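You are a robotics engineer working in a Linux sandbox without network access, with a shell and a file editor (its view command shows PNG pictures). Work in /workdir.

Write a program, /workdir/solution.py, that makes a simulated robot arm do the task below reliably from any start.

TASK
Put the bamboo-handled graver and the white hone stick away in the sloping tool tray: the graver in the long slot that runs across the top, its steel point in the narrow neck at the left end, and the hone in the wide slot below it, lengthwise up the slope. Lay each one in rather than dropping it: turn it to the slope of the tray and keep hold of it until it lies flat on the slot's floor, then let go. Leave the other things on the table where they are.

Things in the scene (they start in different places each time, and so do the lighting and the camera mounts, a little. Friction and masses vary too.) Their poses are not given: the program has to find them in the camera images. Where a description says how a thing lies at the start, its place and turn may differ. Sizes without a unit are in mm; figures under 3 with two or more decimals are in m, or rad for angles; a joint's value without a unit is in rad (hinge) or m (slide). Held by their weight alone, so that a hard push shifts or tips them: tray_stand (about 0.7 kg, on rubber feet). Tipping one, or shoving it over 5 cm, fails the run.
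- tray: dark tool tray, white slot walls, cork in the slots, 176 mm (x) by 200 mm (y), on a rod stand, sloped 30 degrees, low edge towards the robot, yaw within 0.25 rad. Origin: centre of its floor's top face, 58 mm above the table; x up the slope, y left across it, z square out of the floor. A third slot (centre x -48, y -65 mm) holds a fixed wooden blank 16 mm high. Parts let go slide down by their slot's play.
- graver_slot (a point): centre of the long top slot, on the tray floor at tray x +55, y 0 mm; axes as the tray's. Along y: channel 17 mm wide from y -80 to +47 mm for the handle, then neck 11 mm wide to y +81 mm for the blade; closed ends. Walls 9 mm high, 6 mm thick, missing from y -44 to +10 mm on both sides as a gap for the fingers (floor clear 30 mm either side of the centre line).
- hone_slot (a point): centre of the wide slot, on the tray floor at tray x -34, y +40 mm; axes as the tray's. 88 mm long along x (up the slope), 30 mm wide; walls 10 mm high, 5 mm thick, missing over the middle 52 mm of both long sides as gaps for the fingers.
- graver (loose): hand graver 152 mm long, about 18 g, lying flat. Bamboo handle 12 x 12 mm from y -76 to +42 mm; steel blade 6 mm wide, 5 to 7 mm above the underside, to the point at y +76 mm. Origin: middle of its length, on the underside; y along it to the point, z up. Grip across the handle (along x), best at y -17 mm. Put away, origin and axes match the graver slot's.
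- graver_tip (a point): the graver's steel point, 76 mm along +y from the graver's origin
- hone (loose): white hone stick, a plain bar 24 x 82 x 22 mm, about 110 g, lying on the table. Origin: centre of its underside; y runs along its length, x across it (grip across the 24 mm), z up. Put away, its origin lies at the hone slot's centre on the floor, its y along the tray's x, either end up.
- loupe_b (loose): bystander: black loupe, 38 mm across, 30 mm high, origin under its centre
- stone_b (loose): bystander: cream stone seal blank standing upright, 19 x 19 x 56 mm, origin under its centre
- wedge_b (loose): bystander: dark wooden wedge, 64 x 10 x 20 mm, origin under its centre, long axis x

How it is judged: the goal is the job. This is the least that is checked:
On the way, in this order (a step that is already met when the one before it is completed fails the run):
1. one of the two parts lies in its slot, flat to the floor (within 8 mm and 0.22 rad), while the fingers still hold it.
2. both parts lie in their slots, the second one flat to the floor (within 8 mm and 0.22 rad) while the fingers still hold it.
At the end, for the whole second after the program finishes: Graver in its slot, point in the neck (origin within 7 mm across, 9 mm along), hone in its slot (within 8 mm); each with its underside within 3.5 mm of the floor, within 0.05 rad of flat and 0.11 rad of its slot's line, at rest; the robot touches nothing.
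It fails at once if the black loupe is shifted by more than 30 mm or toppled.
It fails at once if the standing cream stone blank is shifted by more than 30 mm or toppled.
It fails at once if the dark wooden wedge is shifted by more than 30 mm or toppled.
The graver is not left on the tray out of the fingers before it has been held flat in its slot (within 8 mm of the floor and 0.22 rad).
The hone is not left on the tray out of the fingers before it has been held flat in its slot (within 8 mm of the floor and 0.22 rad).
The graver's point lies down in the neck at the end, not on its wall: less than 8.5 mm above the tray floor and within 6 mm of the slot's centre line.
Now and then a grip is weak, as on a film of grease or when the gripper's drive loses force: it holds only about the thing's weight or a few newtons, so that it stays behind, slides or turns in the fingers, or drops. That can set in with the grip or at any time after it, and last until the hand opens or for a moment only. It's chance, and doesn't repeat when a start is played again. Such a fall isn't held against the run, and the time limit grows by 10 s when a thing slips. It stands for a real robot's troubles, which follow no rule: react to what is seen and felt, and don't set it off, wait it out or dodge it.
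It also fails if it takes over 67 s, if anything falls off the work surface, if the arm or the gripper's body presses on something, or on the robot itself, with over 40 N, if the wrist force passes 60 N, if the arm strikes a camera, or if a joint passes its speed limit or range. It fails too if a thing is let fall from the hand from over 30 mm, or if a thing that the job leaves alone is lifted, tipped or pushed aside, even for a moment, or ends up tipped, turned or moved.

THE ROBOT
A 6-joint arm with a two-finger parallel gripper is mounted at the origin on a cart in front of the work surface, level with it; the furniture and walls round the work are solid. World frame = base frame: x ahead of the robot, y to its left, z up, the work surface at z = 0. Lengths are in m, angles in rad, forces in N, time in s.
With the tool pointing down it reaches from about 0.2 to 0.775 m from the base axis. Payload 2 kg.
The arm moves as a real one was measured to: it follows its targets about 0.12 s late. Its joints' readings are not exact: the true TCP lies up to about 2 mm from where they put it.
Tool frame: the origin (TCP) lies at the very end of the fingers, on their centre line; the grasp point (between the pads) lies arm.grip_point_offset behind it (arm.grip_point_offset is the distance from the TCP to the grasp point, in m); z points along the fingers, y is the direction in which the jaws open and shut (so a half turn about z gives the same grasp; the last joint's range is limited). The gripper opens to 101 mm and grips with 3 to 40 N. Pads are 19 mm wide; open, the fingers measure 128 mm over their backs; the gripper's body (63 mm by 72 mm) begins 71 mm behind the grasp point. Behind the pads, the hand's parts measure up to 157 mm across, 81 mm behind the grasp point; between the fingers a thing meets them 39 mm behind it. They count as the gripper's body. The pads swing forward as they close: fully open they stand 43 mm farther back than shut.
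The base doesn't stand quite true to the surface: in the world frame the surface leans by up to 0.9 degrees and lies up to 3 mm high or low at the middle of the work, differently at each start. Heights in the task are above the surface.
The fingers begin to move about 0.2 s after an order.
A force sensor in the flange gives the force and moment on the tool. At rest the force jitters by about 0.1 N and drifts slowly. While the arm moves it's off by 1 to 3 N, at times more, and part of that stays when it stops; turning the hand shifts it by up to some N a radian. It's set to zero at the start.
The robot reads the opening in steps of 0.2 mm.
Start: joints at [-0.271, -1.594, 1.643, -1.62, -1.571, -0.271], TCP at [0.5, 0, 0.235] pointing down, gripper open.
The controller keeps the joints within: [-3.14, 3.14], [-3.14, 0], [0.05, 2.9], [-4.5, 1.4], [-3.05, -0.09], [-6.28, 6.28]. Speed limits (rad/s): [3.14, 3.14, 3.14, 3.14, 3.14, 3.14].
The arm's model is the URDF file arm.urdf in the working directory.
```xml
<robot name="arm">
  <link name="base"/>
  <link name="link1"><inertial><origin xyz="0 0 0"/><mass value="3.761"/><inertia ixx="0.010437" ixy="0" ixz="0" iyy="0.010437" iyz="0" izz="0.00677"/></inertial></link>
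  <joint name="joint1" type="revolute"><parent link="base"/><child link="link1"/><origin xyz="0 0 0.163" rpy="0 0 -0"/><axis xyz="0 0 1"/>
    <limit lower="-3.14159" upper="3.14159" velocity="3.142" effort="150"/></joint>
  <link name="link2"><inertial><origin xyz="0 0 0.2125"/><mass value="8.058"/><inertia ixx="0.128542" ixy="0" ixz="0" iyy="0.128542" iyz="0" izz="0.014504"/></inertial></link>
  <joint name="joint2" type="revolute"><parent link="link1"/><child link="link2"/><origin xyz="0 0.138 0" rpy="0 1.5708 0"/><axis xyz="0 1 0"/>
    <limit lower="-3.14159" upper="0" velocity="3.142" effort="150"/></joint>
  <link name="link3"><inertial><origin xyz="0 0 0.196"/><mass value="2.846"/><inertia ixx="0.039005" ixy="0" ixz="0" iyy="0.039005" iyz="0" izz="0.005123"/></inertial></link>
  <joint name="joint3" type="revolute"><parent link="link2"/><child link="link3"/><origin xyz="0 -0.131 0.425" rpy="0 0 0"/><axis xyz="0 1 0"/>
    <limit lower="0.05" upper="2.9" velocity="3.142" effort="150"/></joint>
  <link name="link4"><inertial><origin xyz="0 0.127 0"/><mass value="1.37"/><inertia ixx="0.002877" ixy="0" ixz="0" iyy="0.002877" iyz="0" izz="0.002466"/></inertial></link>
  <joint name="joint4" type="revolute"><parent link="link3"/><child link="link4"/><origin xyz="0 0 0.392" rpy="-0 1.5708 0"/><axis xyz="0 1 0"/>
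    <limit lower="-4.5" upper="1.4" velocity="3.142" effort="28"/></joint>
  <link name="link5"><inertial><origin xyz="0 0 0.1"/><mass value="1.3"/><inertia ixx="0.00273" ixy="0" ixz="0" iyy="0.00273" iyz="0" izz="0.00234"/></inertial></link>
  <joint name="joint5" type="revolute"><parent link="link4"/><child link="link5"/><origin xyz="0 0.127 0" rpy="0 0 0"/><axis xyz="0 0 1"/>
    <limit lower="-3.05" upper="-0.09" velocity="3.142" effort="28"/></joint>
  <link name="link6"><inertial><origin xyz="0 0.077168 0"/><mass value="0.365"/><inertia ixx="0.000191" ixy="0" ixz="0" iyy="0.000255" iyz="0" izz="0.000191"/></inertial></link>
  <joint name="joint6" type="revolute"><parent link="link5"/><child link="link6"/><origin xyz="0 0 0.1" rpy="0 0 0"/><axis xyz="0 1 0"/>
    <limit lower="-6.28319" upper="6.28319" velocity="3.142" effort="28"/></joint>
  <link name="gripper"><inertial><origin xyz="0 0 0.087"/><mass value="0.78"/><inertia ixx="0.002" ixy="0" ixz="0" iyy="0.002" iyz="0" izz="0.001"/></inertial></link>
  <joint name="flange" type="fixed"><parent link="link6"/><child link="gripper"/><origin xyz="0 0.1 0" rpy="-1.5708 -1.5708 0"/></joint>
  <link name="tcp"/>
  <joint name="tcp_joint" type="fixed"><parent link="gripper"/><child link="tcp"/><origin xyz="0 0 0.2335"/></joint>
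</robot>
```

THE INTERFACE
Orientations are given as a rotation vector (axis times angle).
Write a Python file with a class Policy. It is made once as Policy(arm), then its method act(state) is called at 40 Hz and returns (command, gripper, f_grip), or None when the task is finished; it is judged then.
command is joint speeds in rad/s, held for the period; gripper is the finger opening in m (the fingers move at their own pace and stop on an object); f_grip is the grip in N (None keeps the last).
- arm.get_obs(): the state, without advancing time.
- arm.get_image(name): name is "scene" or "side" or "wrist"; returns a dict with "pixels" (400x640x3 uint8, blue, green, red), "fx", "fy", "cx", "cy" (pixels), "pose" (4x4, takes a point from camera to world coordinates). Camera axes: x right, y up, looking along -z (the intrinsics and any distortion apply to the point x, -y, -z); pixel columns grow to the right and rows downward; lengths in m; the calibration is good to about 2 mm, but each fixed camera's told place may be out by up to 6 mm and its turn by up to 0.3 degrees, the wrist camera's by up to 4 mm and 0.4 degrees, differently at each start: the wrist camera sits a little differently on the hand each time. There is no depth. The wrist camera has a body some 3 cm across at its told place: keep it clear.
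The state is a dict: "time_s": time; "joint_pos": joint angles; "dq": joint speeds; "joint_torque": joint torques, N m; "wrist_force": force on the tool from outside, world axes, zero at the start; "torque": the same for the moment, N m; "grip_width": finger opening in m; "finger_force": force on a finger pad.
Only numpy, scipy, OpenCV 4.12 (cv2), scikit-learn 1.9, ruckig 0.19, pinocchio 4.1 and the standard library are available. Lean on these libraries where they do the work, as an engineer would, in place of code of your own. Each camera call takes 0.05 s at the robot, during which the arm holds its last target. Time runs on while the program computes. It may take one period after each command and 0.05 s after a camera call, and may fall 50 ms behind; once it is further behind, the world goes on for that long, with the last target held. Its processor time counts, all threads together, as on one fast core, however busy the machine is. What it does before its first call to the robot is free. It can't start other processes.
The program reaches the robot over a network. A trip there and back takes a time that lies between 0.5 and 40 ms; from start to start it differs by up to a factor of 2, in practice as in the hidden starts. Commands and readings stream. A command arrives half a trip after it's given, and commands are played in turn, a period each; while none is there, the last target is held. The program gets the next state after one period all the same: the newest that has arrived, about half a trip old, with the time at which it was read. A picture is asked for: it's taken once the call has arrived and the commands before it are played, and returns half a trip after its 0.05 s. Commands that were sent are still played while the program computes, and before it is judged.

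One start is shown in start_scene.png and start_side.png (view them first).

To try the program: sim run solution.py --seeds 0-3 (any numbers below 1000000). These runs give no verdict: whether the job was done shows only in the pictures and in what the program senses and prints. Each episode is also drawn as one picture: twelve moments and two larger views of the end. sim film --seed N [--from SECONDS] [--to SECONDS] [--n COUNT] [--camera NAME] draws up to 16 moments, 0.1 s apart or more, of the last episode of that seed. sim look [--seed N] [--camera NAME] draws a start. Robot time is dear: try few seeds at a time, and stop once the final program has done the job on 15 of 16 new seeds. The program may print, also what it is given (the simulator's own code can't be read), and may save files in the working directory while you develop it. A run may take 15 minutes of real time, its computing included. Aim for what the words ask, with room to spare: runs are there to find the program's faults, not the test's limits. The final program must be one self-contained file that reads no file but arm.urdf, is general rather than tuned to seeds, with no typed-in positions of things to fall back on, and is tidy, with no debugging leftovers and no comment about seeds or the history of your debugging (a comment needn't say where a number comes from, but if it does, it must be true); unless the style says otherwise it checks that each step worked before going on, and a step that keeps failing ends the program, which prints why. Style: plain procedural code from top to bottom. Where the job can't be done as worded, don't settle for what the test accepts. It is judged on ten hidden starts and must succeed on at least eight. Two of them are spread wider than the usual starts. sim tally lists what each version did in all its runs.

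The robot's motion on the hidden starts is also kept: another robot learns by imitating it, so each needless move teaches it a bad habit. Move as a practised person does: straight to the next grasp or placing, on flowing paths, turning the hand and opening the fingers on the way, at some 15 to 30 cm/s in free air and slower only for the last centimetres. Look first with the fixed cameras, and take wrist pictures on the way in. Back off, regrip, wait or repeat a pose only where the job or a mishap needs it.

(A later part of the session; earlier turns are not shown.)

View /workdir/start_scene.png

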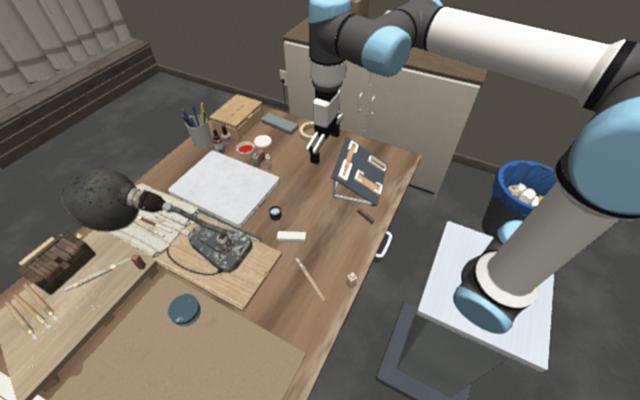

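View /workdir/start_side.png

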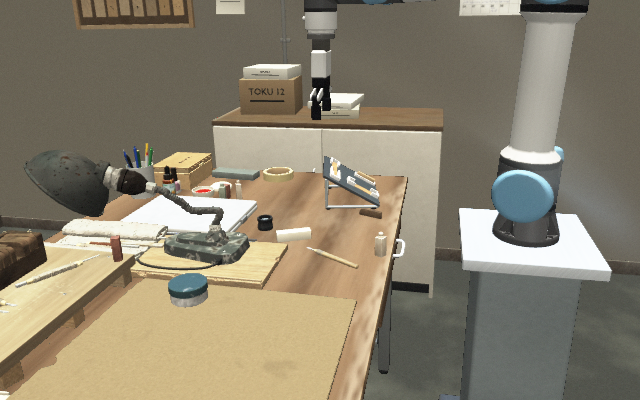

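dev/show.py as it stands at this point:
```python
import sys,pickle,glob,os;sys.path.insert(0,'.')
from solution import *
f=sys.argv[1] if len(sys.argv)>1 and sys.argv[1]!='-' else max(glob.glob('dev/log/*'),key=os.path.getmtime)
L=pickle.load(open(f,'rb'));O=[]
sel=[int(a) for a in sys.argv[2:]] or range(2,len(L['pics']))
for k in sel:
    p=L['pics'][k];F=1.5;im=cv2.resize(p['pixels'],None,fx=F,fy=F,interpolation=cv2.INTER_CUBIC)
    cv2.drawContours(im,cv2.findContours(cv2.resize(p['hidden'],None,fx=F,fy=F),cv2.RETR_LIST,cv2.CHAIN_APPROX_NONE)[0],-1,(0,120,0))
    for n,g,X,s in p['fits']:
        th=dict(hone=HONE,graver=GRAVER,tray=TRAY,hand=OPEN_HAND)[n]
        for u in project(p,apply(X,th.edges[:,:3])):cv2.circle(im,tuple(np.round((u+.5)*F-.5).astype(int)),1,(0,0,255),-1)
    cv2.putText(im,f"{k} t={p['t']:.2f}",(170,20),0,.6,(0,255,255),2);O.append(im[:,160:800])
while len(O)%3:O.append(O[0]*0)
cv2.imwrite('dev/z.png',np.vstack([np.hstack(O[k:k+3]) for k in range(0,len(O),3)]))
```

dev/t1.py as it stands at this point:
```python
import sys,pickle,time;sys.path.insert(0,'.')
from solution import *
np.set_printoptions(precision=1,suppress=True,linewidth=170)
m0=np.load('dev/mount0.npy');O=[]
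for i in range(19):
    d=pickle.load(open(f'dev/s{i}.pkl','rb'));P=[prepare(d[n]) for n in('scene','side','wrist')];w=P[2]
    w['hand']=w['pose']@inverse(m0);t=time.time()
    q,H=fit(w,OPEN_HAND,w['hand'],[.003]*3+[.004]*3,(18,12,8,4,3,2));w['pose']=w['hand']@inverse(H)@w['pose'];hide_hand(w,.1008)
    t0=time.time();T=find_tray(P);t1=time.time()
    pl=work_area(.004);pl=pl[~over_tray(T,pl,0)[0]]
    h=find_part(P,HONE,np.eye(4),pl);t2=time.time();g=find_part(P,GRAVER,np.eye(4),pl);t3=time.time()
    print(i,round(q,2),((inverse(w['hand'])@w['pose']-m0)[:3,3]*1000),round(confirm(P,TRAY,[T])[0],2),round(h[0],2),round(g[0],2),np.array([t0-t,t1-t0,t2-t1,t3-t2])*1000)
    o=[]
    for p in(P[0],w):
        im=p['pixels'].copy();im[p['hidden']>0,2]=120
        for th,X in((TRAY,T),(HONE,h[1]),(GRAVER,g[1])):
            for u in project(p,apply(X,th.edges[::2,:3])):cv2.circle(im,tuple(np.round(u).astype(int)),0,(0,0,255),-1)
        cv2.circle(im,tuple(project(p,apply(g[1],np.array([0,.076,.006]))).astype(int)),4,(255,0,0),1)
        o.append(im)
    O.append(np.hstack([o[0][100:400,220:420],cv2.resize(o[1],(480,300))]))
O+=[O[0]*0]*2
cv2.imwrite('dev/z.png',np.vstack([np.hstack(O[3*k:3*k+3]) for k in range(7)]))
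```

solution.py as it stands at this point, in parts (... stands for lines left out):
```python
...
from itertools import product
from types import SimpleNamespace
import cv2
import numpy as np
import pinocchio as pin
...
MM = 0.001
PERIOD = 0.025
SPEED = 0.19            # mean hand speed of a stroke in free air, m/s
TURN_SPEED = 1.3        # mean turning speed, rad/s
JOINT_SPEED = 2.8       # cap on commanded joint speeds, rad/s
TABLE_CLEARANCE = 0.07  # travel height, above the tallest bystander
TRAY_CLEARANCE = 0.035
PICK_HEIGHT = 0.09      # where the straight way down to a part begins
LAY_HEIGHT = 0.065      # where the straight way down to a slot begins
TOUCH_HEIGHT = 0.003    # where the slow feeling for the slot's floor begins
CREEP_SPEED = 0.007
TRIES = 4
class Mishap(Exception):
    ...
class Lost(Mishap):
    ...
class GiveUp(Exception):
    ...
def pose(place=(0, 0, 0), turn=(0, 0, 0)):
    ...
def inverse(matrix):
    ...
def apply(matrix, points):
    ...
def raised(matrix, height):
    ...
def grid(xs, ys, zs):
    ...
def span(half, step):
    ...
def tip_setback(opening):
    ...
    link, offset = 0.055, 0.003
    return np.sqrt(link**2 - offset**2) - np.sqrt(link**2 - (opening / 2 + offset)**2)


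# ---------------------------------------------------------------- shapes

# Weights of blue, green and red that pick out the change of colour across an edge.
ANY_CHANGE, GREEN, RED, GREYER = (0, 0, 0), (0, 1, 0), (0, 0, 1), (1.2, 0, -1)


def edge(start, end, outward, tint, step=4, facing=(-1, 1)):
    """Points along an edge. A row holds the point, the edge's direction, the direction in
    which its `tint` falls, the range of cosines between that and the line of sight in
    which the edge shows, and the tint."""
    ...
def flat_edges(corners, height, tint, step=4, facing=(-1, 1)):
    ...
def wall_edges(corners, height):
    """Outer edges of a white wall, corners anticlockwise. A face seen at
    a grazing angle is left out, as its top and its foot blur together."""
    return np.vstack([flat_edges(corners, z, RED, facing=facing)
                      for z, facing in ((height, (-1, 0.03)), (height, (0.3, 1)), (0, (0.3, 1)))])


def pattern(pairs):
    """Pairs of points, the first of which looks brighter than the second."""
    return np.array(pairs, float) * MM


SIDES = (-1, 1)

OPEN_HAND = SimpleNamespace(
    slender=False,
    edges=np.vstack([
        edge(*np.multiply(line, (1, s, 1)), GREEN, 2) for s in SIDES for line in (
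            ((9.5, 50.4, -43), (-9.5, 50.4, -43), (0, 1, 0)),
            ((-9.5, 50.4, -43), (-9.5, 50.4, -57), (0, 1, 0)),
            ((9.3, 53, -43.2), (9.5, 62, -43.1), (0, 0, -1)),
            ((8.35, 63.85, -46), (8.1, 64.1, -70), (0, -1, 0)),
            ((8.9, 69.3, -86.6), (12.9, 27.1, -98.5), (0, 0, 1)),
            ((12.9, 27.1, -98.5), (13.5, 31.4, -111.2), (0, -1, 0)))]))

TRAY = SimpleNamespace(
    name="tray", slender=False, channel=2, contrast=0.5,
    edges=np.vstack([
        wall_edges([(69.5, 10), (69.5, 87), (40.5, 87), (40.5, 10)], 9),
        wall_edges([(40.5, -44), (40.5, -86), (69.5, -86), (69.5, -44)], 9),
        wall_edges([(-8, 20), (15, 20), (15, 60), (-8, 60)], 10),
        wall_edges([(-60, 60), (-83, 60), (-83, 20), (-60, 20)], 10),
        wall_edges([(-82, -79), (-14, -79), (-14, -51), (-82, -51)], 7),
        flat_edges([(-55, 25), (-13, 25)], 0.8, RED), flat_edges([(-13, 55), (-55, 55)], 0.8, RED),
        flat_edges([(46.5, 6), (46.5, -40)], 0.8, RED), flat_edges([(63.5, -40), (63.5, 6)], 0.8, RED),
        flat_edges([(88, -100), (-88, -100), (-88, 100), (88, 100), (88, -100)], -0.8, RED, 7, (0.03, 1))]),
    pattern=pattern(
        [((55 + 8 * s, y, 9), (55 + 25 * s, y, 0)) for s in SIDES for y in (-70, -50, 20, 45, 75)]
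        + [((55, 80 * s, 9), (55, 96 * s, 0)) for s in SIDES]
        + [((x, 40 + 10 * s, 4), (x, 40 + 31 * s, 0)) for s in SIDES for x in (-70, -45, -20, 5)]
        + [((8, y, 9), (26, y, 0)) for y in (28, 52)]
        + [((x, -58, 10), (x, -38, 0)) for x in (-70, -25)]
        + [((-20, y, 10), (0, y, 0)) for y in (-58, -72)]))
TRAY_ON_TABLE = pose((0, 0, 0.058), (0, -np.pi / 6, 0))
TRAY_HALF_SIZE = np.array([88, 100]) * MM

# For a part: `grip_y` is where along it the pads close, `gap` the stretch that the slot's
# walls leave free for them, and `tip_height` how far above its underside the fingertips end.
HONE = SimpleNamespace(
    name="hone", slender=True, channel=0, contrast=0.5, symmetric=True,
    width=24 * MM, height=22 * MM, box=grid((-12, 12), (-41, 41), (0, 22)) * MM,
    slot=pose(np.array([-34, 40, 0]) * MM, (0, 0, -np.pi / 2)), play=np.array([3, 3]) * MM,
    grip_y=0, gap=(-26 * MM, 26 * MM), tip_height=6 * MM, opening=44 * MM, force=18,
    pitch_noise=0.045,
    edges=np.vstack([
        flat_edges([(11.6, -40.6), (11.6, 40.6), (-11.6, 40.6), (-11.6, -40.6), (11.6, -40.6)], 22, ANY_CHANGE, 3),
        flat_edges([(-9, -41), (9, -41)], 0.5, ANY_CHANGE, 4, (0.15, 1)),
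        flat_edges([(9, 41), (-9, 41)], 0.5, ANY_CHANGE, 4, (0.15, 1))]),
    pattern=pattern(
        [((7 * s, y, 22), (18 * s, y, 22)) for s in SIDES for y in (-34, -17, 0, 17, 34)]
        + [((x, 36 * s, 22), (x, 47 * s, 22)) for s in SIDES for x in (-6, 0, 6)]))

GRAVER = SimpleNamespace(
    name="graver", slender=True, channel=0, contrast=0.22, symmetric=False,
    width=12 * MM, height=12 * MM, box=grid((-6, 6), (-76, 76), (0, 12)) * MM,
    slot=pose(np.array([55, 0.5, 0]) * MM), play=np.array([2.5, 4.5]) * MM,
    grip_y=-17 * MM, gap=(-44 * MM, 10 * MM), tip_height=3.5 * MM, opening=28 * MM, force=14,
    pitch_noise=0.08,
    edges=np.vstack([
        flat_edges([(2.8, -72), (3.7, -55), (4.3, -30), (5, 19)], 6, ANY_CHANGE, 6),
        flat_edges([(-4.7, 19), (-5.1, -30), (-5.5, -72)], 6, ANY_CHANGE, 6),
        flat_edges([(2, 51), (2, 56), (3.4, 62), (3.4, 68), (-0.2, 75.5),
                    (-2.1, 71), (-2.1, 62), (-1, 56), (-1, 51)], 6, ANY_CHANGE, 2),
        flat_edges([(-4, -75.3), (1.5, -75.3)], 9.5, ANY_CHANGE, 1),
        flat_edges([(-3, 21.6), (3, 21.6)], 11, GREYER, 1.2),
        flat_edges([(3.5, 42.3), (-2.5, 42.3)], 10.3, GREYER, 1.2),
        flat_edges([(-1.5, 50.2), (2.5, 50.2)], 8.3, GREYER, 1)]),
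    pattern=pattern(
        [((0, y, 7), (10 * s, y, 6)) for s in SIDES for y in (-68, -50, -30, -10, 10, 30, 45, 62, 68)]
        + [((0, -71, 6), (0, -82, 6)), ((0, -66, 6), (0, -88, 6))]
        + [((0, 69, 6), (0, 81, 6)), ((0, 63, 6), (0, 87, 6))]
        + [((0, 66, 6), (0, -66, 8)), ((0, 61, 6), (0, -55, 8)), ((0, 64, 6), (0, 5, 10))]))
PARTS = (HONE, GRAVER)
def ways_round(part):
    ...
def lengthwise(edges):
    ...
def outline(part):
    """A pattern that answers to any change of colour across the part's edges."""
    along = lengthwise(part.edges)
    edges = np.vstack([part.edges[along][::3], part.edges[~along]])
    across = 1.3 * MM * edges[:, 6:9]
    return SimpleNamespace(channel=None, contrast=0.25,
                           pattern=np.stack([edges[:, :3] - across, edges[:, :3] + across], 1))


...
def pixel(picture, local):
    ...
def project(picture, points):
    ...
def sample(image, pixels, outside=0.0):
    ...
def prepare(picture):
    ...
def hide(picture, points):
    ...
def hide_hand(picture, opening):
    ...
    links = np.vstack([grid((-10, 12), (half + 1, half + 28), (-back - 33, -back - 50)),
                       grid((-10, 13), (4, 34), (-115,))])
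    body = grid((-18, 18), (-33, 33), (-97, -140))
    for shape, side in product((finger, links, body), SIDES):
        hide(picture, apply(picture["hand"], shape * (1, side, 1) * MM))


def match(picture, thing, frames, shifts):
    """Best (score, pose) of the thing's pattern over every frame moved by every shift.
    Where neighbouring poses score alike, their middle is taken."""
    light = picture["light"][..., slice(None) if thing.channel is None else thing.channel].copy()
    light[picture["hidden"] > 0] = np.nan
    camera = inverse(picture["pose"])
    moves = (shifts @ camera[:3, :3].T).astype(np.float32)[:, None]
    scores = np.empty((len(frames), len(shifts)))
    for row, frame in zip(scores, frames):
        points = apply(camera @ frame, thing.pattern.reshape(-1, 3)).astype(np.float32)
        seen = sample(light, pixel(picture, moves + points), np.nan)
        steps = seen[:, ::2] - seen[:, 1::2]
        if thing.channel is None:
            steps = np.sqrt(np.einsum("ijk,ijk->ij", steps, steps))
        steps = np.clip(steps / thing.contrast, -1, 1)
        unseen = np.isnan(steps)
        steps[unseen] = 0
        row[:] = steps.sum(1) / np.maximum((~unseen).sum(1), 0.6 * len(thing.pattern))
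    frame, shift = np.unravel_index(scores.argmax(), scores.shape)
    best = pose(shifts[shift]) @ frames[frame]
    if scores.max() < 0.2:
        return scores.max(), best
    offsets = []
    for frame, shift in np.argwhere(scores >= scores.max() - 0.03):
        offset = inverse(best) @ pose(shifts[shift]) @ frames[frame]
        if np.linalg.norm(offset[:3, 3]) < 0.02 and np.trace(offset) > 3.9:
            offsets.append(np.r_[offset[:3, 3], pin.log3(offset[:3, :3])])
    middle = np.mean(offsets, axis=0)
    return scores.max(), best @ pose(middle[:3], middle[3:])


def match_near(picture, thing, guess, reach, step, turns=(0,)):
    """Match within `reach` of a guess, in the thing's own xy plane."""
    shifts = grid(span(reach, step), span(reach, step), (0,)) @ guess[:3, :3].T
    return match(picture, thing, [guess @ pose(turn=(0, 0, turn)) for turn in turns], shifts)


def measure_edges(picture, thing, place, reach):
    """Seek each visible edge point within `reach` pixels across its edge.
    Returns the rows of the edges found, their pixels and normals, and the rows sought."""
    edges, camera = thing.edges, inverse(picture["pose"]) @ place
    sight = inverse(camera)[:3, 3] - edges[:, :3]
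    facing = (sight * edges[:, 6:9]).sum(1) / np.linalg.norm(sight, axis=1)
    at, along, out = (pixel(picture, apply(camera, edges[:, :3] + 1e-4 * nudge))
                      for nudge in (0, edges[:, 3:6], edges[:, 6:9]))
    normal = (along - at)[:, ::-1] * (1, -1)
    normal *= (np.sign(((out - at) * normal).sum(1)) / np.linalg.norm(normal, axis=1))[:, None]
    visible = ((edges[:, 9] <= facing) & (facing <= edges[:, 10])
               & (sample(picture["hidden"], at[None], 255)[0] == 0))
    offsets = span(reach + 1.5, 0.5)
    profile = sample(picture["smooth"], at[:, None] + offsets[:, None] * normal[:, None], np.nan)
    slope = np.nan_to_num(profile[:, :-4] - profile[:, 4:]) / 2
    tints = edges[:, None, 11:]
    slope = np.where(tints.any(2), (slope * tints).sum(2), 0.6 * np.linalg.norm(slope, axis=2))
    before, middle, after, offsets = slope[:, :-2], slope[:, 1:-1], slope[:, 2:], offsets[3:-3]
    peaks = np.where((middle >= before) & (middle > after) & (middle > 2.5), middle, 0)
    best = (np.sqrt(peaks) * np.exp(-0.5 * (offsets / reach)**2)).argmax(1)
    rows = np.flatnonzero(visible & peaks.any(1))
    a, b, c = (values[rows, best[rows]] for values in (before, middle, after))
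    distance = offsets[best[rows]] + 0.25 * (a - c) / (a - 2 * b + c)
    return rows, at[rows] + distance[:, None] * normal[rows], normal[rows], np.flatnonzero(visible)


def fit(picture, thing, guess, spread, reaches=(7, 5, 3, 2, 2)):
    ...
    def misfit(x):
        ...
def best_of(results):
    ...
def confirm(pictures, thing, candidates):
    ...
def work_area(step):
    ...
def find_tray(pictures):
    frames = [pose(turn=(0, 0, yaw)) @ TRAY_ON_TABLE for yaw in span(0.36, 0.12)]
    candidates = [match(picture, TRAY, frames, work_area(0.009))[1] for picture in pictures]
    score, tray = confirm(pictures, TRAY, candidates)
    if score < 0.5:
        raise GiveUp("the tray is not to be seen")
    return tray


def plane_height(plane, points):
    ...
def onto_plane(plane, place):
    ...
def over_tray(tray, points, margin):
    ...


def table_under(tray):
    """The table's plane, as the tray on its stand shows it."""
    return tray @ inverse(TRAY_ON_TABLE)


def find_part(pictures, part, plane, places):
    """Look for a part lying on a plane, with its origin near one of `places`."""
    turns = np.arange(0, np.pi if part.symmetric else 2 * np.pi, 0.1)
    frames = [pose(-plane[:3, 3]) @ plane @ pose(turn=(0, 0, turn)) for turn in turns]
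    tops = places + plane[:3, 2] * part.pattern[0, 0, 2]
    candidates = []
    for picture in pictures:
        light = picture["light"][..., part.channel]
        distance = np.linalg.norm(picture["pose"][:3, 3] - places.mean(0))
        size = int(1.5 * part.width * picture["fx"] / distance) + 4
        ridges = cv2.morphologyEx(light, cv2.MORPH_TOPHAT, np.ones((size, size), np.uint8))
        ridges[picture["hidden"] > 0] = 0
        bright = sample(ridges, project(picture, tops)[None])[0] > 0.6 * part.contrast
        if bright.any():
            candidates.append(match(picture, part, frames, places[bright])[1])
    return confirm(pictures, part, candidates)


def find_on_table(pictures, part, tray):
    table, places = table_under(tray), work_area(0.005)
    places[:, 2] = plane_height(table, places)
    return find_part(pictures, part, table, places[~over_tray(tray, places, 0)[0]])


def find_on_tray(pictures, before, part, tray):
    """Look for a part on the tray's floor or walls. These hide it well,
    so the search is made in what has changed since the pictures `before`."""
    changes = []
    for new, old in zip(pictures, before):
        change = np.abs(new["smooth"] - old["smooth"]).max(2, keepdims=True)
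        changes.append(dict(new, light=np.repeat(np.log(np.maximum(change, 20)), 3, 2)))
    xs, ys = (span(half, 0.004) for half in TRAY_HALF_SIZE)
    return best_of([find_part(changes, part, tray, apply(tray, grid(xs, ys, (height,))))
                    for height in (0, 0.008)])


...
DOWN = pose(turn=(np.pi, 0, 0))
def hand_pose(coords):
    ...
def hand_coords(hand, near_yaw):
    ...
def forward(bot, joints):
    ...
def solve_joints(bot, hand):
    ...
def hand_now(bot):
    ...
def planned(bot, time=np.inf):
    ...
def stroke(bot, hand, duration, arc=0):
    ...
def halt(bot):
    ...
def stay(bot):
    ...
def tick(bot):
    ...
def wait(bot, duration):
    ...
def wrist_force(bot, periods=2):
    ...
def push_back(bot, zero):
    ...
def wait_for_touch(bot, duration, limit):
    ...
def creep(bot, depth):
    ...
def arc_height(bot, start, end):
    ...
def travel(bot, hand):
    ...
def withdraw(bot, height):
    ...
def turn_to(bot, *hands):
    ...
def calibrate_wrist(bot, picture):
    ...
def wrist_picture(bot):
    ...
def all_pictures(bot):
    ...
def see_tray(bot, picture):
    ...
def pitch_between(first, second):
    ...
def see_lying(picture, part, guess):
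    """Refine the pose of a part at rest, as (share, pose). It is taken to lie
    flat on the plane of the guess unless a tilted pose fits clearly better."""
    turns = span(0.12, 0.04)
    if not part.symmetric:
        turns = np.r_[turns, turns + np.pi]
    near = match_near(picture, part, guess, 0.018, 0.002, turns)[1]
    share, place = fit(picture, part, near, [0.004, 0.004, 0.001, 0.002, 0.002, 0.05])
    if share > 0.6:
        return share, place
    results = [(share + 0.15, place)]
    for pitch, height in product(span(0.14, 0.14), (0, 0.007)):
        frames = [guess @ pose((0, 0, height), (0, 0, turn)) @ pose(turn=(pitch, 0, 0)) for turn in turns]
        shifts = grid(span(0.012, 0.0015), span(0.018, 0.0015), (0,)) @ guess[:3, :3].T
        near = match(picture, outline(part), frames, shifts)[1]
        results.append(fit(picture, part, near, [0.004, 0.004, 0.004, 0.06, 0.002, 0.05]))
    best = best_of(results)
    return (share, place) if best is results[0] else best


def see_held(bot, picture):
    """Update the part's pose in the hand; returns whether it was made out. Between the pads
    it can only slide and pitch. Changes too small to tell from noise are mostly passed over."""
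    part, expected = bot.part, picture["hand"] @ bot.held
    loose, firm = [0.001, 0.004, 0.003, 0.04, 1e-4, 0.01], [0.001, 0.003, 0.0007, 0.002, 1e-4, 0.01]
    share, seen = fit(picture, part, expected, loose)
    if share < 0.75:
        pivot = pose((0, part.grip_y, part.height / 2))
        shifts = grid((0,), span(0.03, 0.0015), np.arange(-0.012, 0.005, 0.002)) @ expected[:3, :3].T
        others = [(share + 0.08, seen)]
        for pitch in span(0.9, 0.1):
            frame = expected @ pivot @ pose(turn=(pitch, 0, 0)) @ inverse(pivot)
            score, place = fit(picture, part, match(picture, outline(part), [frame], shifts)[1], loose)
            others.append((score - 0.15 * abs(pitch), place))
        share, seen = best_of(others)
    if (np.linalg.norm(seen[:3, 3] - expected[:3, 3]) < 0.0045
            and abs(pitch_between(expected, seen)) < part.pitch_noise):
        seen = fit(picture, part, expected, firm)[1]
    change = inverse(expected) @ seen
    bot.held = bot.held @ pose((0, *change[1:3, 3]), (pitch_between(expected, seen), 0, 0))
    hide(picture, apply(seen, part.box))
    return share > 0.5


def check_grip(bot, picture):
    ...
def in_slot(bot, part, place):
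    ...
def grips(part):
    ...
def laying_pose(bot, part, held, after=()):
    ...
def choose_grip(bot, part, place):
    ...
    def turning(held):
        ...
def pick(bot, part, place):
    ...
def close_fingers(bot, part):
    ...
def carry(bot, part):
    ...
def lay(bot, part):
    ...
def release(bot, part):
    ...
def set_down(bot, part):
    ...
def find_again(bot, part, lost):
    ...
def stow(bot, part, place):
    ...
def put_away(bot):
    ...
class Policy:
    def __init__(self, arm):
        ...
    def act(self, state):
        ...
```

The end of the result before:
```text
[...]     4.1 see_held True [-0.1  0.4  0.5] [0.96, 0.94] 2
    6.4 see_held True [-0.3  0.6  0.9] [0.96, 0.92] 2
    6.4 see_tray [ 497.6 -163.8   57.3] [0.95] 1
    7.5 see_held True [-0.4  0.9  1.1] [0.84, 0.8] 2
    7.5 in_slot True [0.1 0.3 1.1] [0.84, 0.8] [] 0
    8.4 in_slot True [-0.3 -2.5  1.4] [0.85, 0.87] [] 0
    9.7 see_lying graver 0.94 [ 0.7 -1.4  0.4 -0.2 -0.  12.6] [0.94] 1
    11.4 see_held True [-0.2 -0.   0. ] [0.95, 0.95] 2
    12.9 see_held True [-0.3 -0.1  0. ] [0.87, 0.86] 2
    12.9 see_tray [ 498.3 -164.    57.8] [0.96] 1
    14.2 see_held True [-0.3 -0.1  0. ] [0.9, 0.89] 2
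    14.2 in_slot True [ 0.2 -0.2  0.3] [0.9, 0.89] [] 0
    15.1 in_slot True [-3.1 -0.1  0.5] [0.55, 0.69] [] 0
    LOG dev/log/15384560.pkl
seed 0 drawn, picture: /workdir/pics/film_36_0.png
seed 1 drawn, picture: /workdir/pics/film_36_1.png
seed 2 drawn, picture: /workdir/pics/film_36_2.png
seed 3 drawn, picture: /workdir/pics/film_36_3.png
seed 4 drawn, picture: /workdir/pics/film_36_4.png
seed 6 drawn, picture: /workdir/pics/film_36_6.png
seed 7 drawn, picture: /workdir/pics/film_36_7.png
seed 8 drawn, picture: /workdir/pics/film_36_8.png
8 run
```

```bash
cd /workdir; python dev/show.py dev/log/15373938.pkl 2 8 12; cat > dev/cal4.py <<'E'
import sys,pickle,glob,time;sys.path.insert(0,'.')
from solution import *
np.set_printoptions(precision=1,suppress=True,linewidth=170,floatmode='fixed')
def vec(T): return np.r_[T[:3,3],pin.log3(T[:3,:3])]*1000
for f in sorted(glob.glob('dev/log/*')):
    L=pickle.load(open(f,'rb'));P=[p for p in L['pics'] if p['part']=='hone']
    tray=[x[2] for x in P[1]['fits'] if x[0]=='tray'][0]
    h=(inverse(tray)@P[2]['hand']@grips(HONE)[0])[2,3]*1000-.8
    o=f'truth depth {-h:.1f} '
    for p in P:
        prepare(p);hide_hand(p,p['width']);g=p['hand']@min(grips(HONE),key=lambda g:abs(g-p['held']).sum())
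        o+=' | '+' '.join(str(vec(inverse(g)@fit(p,HONE,g,[1e-3,.004,.003,s,1e-4,.01])[1])[1:4 if s>.01 else 3]) for s in(.04,.002))
    print(o)
E
python dev/cal4.py
```

View /workdir/dev/z.png

```text
truth depth -0.4  | [ 0.9 -1.6 13.4] [ 0.0 -0.4] | [ 1.2 -1.9 21.8] [-0.3  0.1] | [ 1.2 -1.9 21.5] [-0.3  0.0]
truth depth 1.6  | [ 0.4 -0.1 13.2] [-0.3  0.9] | [ 0.6 -0.4 17.3] [-0.4  1.0] | [-1.1  1.9 -4.7] [-0.5  1.3]
truth depth -0.3  | [ 0.8 -1.5 15.3] [-0.2 -0.2] | [ 1.1 -1.9 19.7] [-0.3 -0.1] | [ 1.2 -2.1 18.7] [-0.1 -0.3]
truth depth 1.1  | [ 1.1 -0.8 18.2] [-0.1  0.8] | [ 0.8 -0.4 13.5] [-0.0  0.7] | [-0.5  1.5 -1.1] [-0.5  1.4]
truth depth -0.1  | [ 1.0 -1.4 16.6] [-0.1  0.0] | [ 1.1 -1.6 21.8] [-0.4  0.3] | [-0.5  0.5 -1.9] [-0.4  0.3]
truth depth 2.7  | [ 0.4  1.3 23.9] [-1.1  3.3] | [ 0.7  0.9 31.7] [-1.4  3.6] | [-1.2  3.2 -0.8] [-1.1  3.2]
truth depth 0.2  | [ 0.6 -1.0 16.8] [-0.4  0.3] | [-0.3  0.2 10.4] [-1.0  1.0] | [ 1.2 -1.5 28.2] [-0.7  0.9]
truth depth 0.6  | [ 0.4 -0.3 12.5] [-0.3  0.8] | [ 0.6 -0.6 16.2] [-0.4  0.8] | [-0.5  1.1  1.3] [-0.6  1.1]
```

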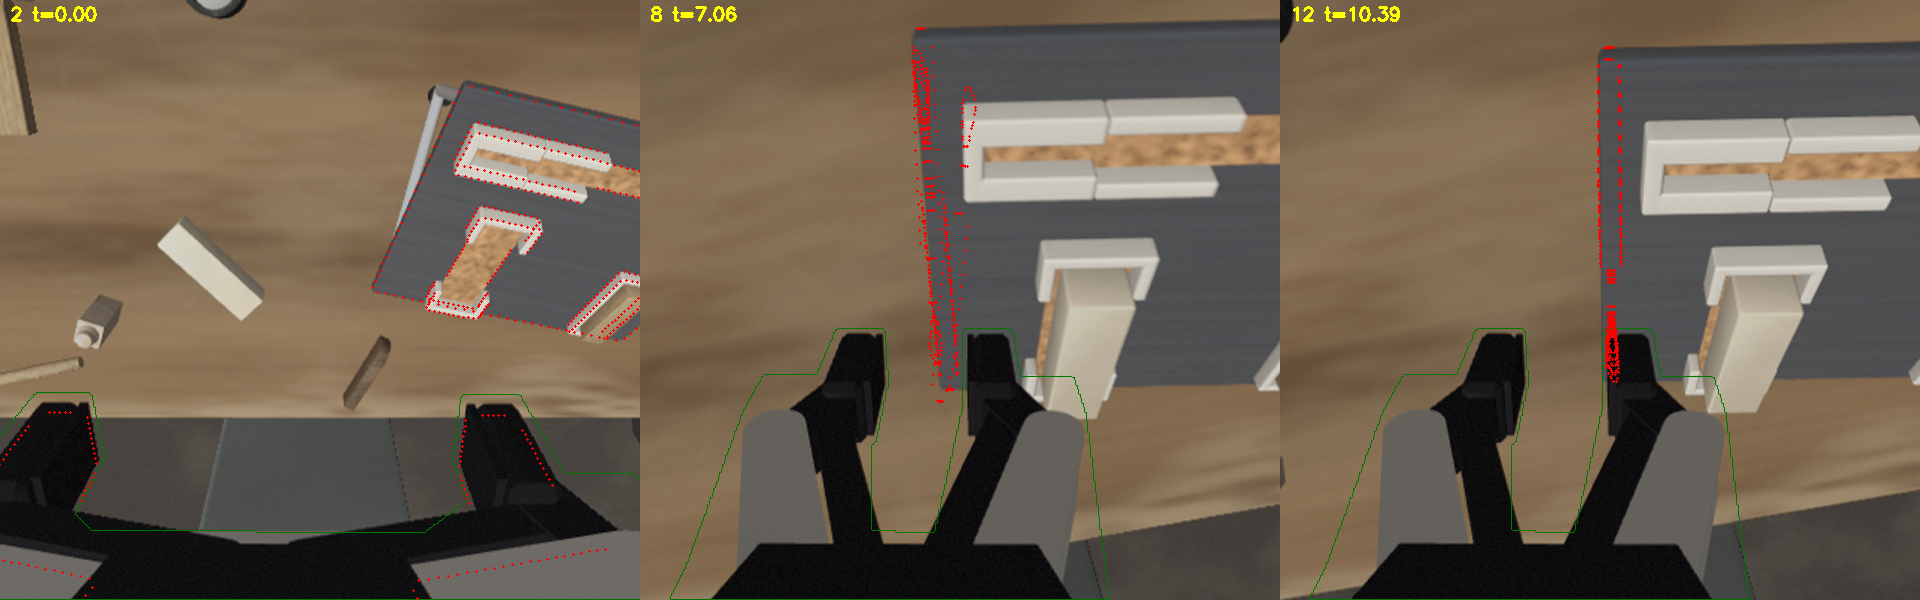

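```bash
cd /workdir; python - <<'E'
s=open('solution.py').read()
def rep(a,b,n=1):
    global s
    assert s.count(a)>=1,a
    s=s.replace(a,b)
rep('''def pattern(pairs):
    """Pairs of points, the first of which looks brighter than the second."""
    return np.array(pairs, float) * MM
''','''def pattern(tint, contrast, pairs):
    """Pairs of points; the first has more of the tint than the second, by `contrast` in its logarithm."""
    return SimpleNamespace(tint=np.float32(tint), contrast=contrast, pairs=np.array(pairs, float) * MM)
''')
rep("ANY_CHANGE, GREEN, RED, GREYER = (0, 0, 0), (0, 1, 0), (0, 0, 1), (1.2, 0, -1)","BLUE, GREEN, RED = (1, 0, 0), (0, 1, 0), (0, 0, 1)\nGREYER, ANY_CHANGE = (1, 0, -1), (0, 0, 0)")
rep(" channel=2, contrast=0.5,","");rep(" channel=0, contrast=0.5,","");rep(" channel=0, contrast=0.22,","")
rep("pattern=pattern(\n        [((55","pattern=pattern(\n        RED, 0.5,\n        [((55")
rep("pattern=pattern(\n        [((7","pattern=pattern(\n        BLUE, 0.5,\n        [((7")
rep("pattern=pattern(\n        [((0, y","pattern=pattern(\n        BLUE, 0.22,\n        [((0, y")
rep("for x in (-6, 0, 6)]))","for x in (-6, 0, 6)]),\n    hue=pattern(GREYER, 0.15, [((0, y, 22), (22 * s, y, 0)) for s in SIDES for y in (-25, 25)]))")
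rep("(0, 5, 10))]))","(0, 5, 10))]),\n    hue=pattern(GREYER, 0.12, [((0.5, y, 7), (0, -y, 9)) for y in (27, 35, 58, 62, 66)]))")
rep("for y in (-58, -72)]))","for y in (-58, -72)]),\n    hue=pattern(GREYER, 0.3, [((x, 5, 0), (x, 40, 0)) for x in (-45, -25)] + [((28, -17, 0), (55, -17, 0))]))")
rep('''    return SimpleNamespace(channel=None, contrast=0.25,
                           pattern=np.stack([edges[:, :3] - across, edges[:, :3] + across], 1))''','''    return pattern(ANY_CHANGE, 0.25, np.stack([edges[:, :3] - across, edges[:, :3] + across], 1) / MM)''')
a=s.index('def match(');b=s.index('def measure_edges')
s=s[:a]+'''def tinted(picture, tint):
    """The picture's logarithm in one tint, blank where it is hidden."""
    light = cv2.transform(picture["light"], tint[None]) if tint.any() else picture["light"].copy()
    light[picture["hidden"] > 0] = np.nan
    return light


def match(picture, wanted, frames, shifts):
    """Best (score, pose) of a pattern over every frame moved by every shift.
    Where neighbouring poses score alike, their middle is taken."""
    light = tinted(picture, wanted.tint)
    camera = inverse(picture["pose"])
    moves = (shifts @ camera[:3, :3].T).astype(np.float32)[:, None]
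    scores = np.empty((len(frames), len(shifts)))
    for row, frame in zip(scores, frames):
        points = apply(camera @ frame, wanted.pairs.reshape(-1, 3)).astype(np.float32)
        seen = sample(light, pixel(picture, moves + points), np.nan)
        steps = seen[:, ::2] - seen[:, 1::2]
        if not wanted.tint.any():
            steps = np.sqrt(np.einsum("ijk,ijk->ij", steps, steps))
        steps = np.clip(steps / wanted.contrast, -1, 1)
        unseen = np.isnan(steps)
        steps[unseen] = 0
        row[:] = steps.sum(1) / np.maximum((~unseen).sum(1), 0.6 * len(wanted.pairs))
    frame, shift = np.unravel_index(scores.argmax(), scores.shape)
    best = pose(shifts[shift]) @ frames[frame]
    alike = np.argwhere(scores >= scores.max() - 0.03)
    offsets = [np.zeros(6)]
    for frame, shift in alike[::1 + len(alike) // 100]:
        offset = inverse(best) @ pose(shifts[shift]) @ frames[frame]
        turn = pin.log3(offset[:3, :3])
        if np.linalg.norm(offset[:3, 3]) < 0.02 and np.linalg.norm(turn) < 0.3:
            offsets.append(np.r_[offset[:3, 3], turn])
    middle = np.mean(offsets, axis=0)
    return scores.max(), best @ pose(middle[:3], middle[3:])


def match_near(picture, thing, guess, reach, step, turns):
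    """Match a thing within `reach` of a guess in its own xy plane, by brightness and then by hue."""
    shifts = grid(span(reach, step), span(reach, step), (0,)) @ guess[:3, :3].T
    score, place = match(picture, thing.pattern, [guess @ pose(turn=(0, 0, turn)) for turn in turns], shifts)
    return 0.7 * score + 0.3 * match(picture, thing.hue, [place], np.zeros((1, 3)))[0], place


'''+s[b:]
rep("match(picture, TRAY, frames,","match(picture, TRAY.pattern, frames,")
a=s.index('def find_part(');b=s.index('def find_on_tray')
s=s[:a]+'''def candidates_on(plane, places, pictures, part):
    """Each camera's best pose of a part lying on a plane with its origin at one of `places`."""
    turns = np.arange(0, np.pi if part.symmetric else 2 * np.pi, 0.1)
    frames = [pose(-plane[:3, 3]) @ plane @ pose(turn=(0, 0, turn)) for turn in turns]
    tops = places + plane[:3, 2] * part.pattern.pairs[0, 0, 2]
    candidates = []
    for picture in pictures:
        distance = np.linalg.norm(picture["pose"][:3, 3] - places.mean(0))
        size = int(1.5 * part.width * picture["fx"] / distance) + 4
        ridges = cv2.morphologyEx(picture["light"][..., 0], cv2.MORPH_TOPHAT, np.ones((size, size), np.uint8))
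        ridges[picture["hidden"] > 0] = 0
        bright = sample(ridges, project(picture, tops)[None])[0] > 0.6 * part.pattern.contrast
        if bright.any():
            candidates.append(match(picture, part.pattern, frames, places[bright])[1])
    if not part.symmetric:
        candidates += [place @ pose(turn=(0, 0, np.pi)) for place in candidates]
    return candidates


def find_on_table(pictures, part, tray):
    """Look for a part on the table. The tray and the rods of its stand are masked."""
    table, places = table_under(tray), work_area(0.005)
    places[:, 2] = plane_height(table, places)
    places = places[~over_tray(tray, places, 0)[0]]
    corners = apply(tray, grid(*np.outer(TRAY_HALF_SIZE + 0.008, SIDES), (0,)))
    pictures = [dict(picture, hidden=picture["hidden"].copy()) for picture in pictures]
    for picture in pictures:
        hide(picture, np.vstack([corners, corners * (1, 1, 0)]))
    return confirm(pictures, part, candidates_on(table, places, pictures, part))


'''+s[b:]
rep('''    return best_of([find_part(changes, part, tray, apply(tray, grid(xs, ys, (height,))))
                    for height in (0, 0.008)])''','''    candidates = [place for height in (0, 0.008)
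                  for place in candidates_on(tray, apply(tray, grid(xs, ys, (height,))), changes, part)]
    return confirm(changes, part, candidates)''')
rep('''        change = np.abs(new["smooth"] - old["smooth"]).max(2, keepdims=True)
        changes.append(dict(new, light=np.repeat(np.log(np.maximum(change, 20)), 3, 2)))''','''        change = np.log(np.maximum(np.abs(new["smooth"] - old["smooth"]).max(2, keepdims=True), 20))
        changes.append(dict(new, light=change + new["light"] - new["light"][..., :1]))''')
rep('''    turns = span(0.12, 0.04)
    if not part.symmetric:
        turns = np.r_[turns, turns + np.pi]
    near''','''    turns = span(0.15, 0.0375)
    near''')
rep("[0.001, 0.003, 0.0007, 0.002, 1e-4, 0.01]","[0.001, 0.003, 0.002, 0.002, 1e-4, 0.01]")
open('solution.py','w').write(s)
E
cat > dev/t2.py <<'E'
import sys,pickle,time,glob;sys.path.insert(0,'.')
import solution as S
from solution import *
np.set_printoptions(precision=2,suppress=True,linewidth=170)
m0=np.load('dev/mount0.npy')
sets=[[pickle.load(open(f'dev/s{i}.pkl','rb'))[n] for n in('scene','side','wrist')] for i in range(19)] if len(sys.argv)<2 else [pickle.load(open(f,'rb'))['pics'][:3] for f in sys.argv[1:]]
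for i,P in enumerate(sets):
    P=[prepare(p) for p in P];w=P[2];w['pose']=w.get('told',w['pose'])
    w['hand']=w['pose']@inverse(m0)
    q,H=fit(w,OPEN_HAND,w['hand'],[.003]*3+[.004]*3,(18,12,8,4,3,2));w['pose']=w['hand']@inverse(H)@w['pose'];hide_hand(w,.1008)
    t0=time.time();T=find_tray(P);ts=confirm(P,TRAY,[T])[0];s,T2=fit(w, TRAY, T, [0.008] * 3 + [0.01, 0.01, 0.05], (10, 7, 5, 3, 2, 2));o=f'{i} hand {q:.2f} tray {ts:.2f} {s:.2f}';T=T2
    for part in PARTS:
        sc,X=find_on_table(P,part,T);fl=confirm(P,part,[X@pose(turn=(0,0,np.pi))])[0]
        Q=[dict(p,hidden=p['hidden'].copy()) for p in P]
        for p in Q:hide(p,apply(X,part.box*1.1+np.sign(part.box)*[.008,0,0]))
        s2,Y=find_on_table(Q,part,T)
        o+=f' | {part.name} {sc:.2f} flipped {fl:.2f} next {s2:.2f} at {X[:2,3]} edge {see_lying(w,part,X)[0]:.2f}'
    print(o)
E
python dev/t2.py; sed -e "s/'hone'/'graver'/; s/HONE/GRAVER/g; s/tray=\[/P or exit\n    if len(P)<3:continue\n    tray=[/" dev/cal4.py > dev/cal5.py; python dev/cal5.py
```

```text
0 hand 0.98 tray 0.87 0.82 | hone 1.00 flipped 1.00 next 0.55 at [0.49 0.08] edge 0.99 | graver 1.00 flipped 0.53 next 0.52 at [0.4  0.22] edge 0.87
1 hand 0.99 tray 0.95 0.86 | hone 0.94 flipped 0.94 next 0.50 at [0.47 0.06] edge 0.95 | graver 1.00 flipped 0.64 next 0.62 at [0.42 0.26] edge 0.94
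2 hand 0.99 tray 1.00 0.89 | hone 0.92 flipped 0.93 next 0.65 at [0.45 0.07] edge 0.95 | graver 0.99 flipped 0.27 next 0.57 at [0.35 0.26] edge 0.92
3 hand 0.98 tray 0.92 0.86 | hone 0.93 flipped 0.93 next 0.50 at [0.51 0.03] edge 0.98 | graver 0.97 flipped 0.55 next 0.58 at [0.44 0.17] edge 0.79
4 hand 0.98 tray 0.98 0.86 | hone 0.96 flipped 0.94 next 0.38 at [0.45 0.07] edge 0.78 | graver 1.00 flipped 0.52 next 0.58 at [0.49 0.28] edge 0.96
5 hand 0.96 tray 0.99 0.85 | hone 0.93 flipped 0.93 next 0.55 at [0.4  0.24] edge 0.97 | graver 0.98 flipped 0.35 next 0.61 at [ 0.48 -0.02] edge 0.96
6 hand 0.99 tray 0.97 0.92 | hone 1.00 flipped 1.00 next 0.48 at [0.39 0.32] edge 0.92 | graver 1.00 flipped 0.55 next 0.58 at [0.44 0.21] edge 0.92
7 hand 0.98 tray 0.96 0.85 | hone 1.00 flipped 1.00 next 0.57 at [0.52 0.09] edge 0.97 | graver 0.98 flipped 0.65 next 0.57 at [0.35 0.3 ] edge 0.88
8 hand 0.98 tray 0.97 0.92 | hone 0.97 flipped 0.97 next 0.49 at [0.39 0.28] edge 0.98 | graver 0.99 flipped 0.44 next 0.58 at [0.44 0.09] edge 0.95
9 hand 0.98 tray 0.89 0.86 | hone 0.95 flipped 0.96 next 0.51 at [0.34 0.31] edge 0.96 | graver 1.00 flipped 0.45 next 0.58 at [0.49 0.2 ] edge 0.95
10 hand 0.98 tray 0.95 0.87 | hone 0.99 flipped 0.99 next 0.45 at [0.47 0.07] edge 0.86 | graver 1.00 flipped 0.37 next 0.58 at [0.37 0.22] edge 0.91
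11 hand 0.99 tray 0.99 0.92 | hone 1.00 flipped 1.00 next 0.55 at [0.46 0.15] edge 0.98 | graver 1.00 flipped 0.68 next 0.51 at [0.43 0.26] edge 0.97
12 hand 0.99 tray 1.00 0.69 | hone 0.94 flipped 0.94 next 0.68 at [0.39 0.18] edge 0.89 | graver 1.00 flipped 0.49 next 0.84 at [0.47 0.06] edge 0.90
13 hand 0.97 tray 0.96 0.88 | hone 0.95 flipped 0.95 next 0.55 at [0.42 0.04] edge 0.87 | graver 0.99 flipped 0.64 next 0.62 at [0.46 0.2 ] edge 0.95
14 hand 0.98 tray 0.94 0.91 | hone 1.00 flipped 1.00 next 0.57 at [0.38 0.33] edge 0.96 | graver 0.95 flipped 0.37 next 0.56 at [0.52 0.03] edge 0.82
15 hand 0.98 tray 0.96 0.88 | hone 1.00 flipped 1.00 next 0.50 at [0.56 0.07] edge 0.89 | graver 1.00 flipped 0.40 next 0.66 at [0.38 0.2 ] edge 0.89
16 hand 0.99 tray 0.99 0.86 | hone 0.95 flipped 0.95 next 0.52 at [0.39 0.33] edge 0.89 | graver 1.00 flipped 0.52 next 0.52 at [0.45 0.14] edge 0.95
17 hand 0.98 tray 0.97 0.86 | hone 1.00 flipped 1.00 next 0.46 at [0.41 0.31] edge 0.96 | graver 0.99 flipped 0.40 next 0.58 at [0.53 0.03] edge 0.86
18 hand 0.98 tray 0.96 0.86 | hone 1.00 flipped 1.00 next 0.52 at [0.39 0.21] edge 0.96 | graver 0.98 flipped 0.44 next 0.60 at [0.57 0.08] edge 0.80
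truth depth 0.6  | [ 0.3  0.4 11.4] [0.2 0.5] | [ 0.5  0.4 20.8] [0.2 0.7] | [ 0.0  0.4 -6.2] [0.2 0.4]
truth depth 0.3  | [0.5 0.1 8.7] [0.4 0.2] | [ 0.3 -0.1 -1.0] [0.3 0.0] | [ -0.1   1.5 -37.3] [0.3 0.1]
truth depth -0.7  | [ 0.3 -0.4 -1.7] [ 0.4 -0.3] | [ 0.4 -0.4  0.0] [ 0.4 -0.4] | [  0.0   0.8 -30.0] [0.6 1.7]
truth depth -0.4  | [-0.1 -1.4  4.4] [-0.1 -1.0] | [-0.1 -0.5 -4.2] [-0.1 -0.5] | [-0.1 -0.6 -0.0] [-0.1 -0.6]
truth depth 0.4  | [ -0.1   1.4 -28.9] [ 0.0 -0.2] | [0.2 0.6 8.2] [0.0 0.1] | [ -0.3   1.4 -38.1] [0.0 0.2]
truth depth -0.5  | [ 0.0 -0.9  3.1] [ 0.0 -0.8] | [ 0.2 -0.6 12.2] [ 0.1 -0.4] | [ -0.2  -0.3 -15.6] [ 0.0 -0.6]
truth depth 0.5  | [-0.2 -0.1  6.1] [-0.2 -0.0] | [-0.3 -0.3  6.2] [-0.3 -0.2] | [ -0.4   0.3 -10.2] [-0.3  0.1]
```

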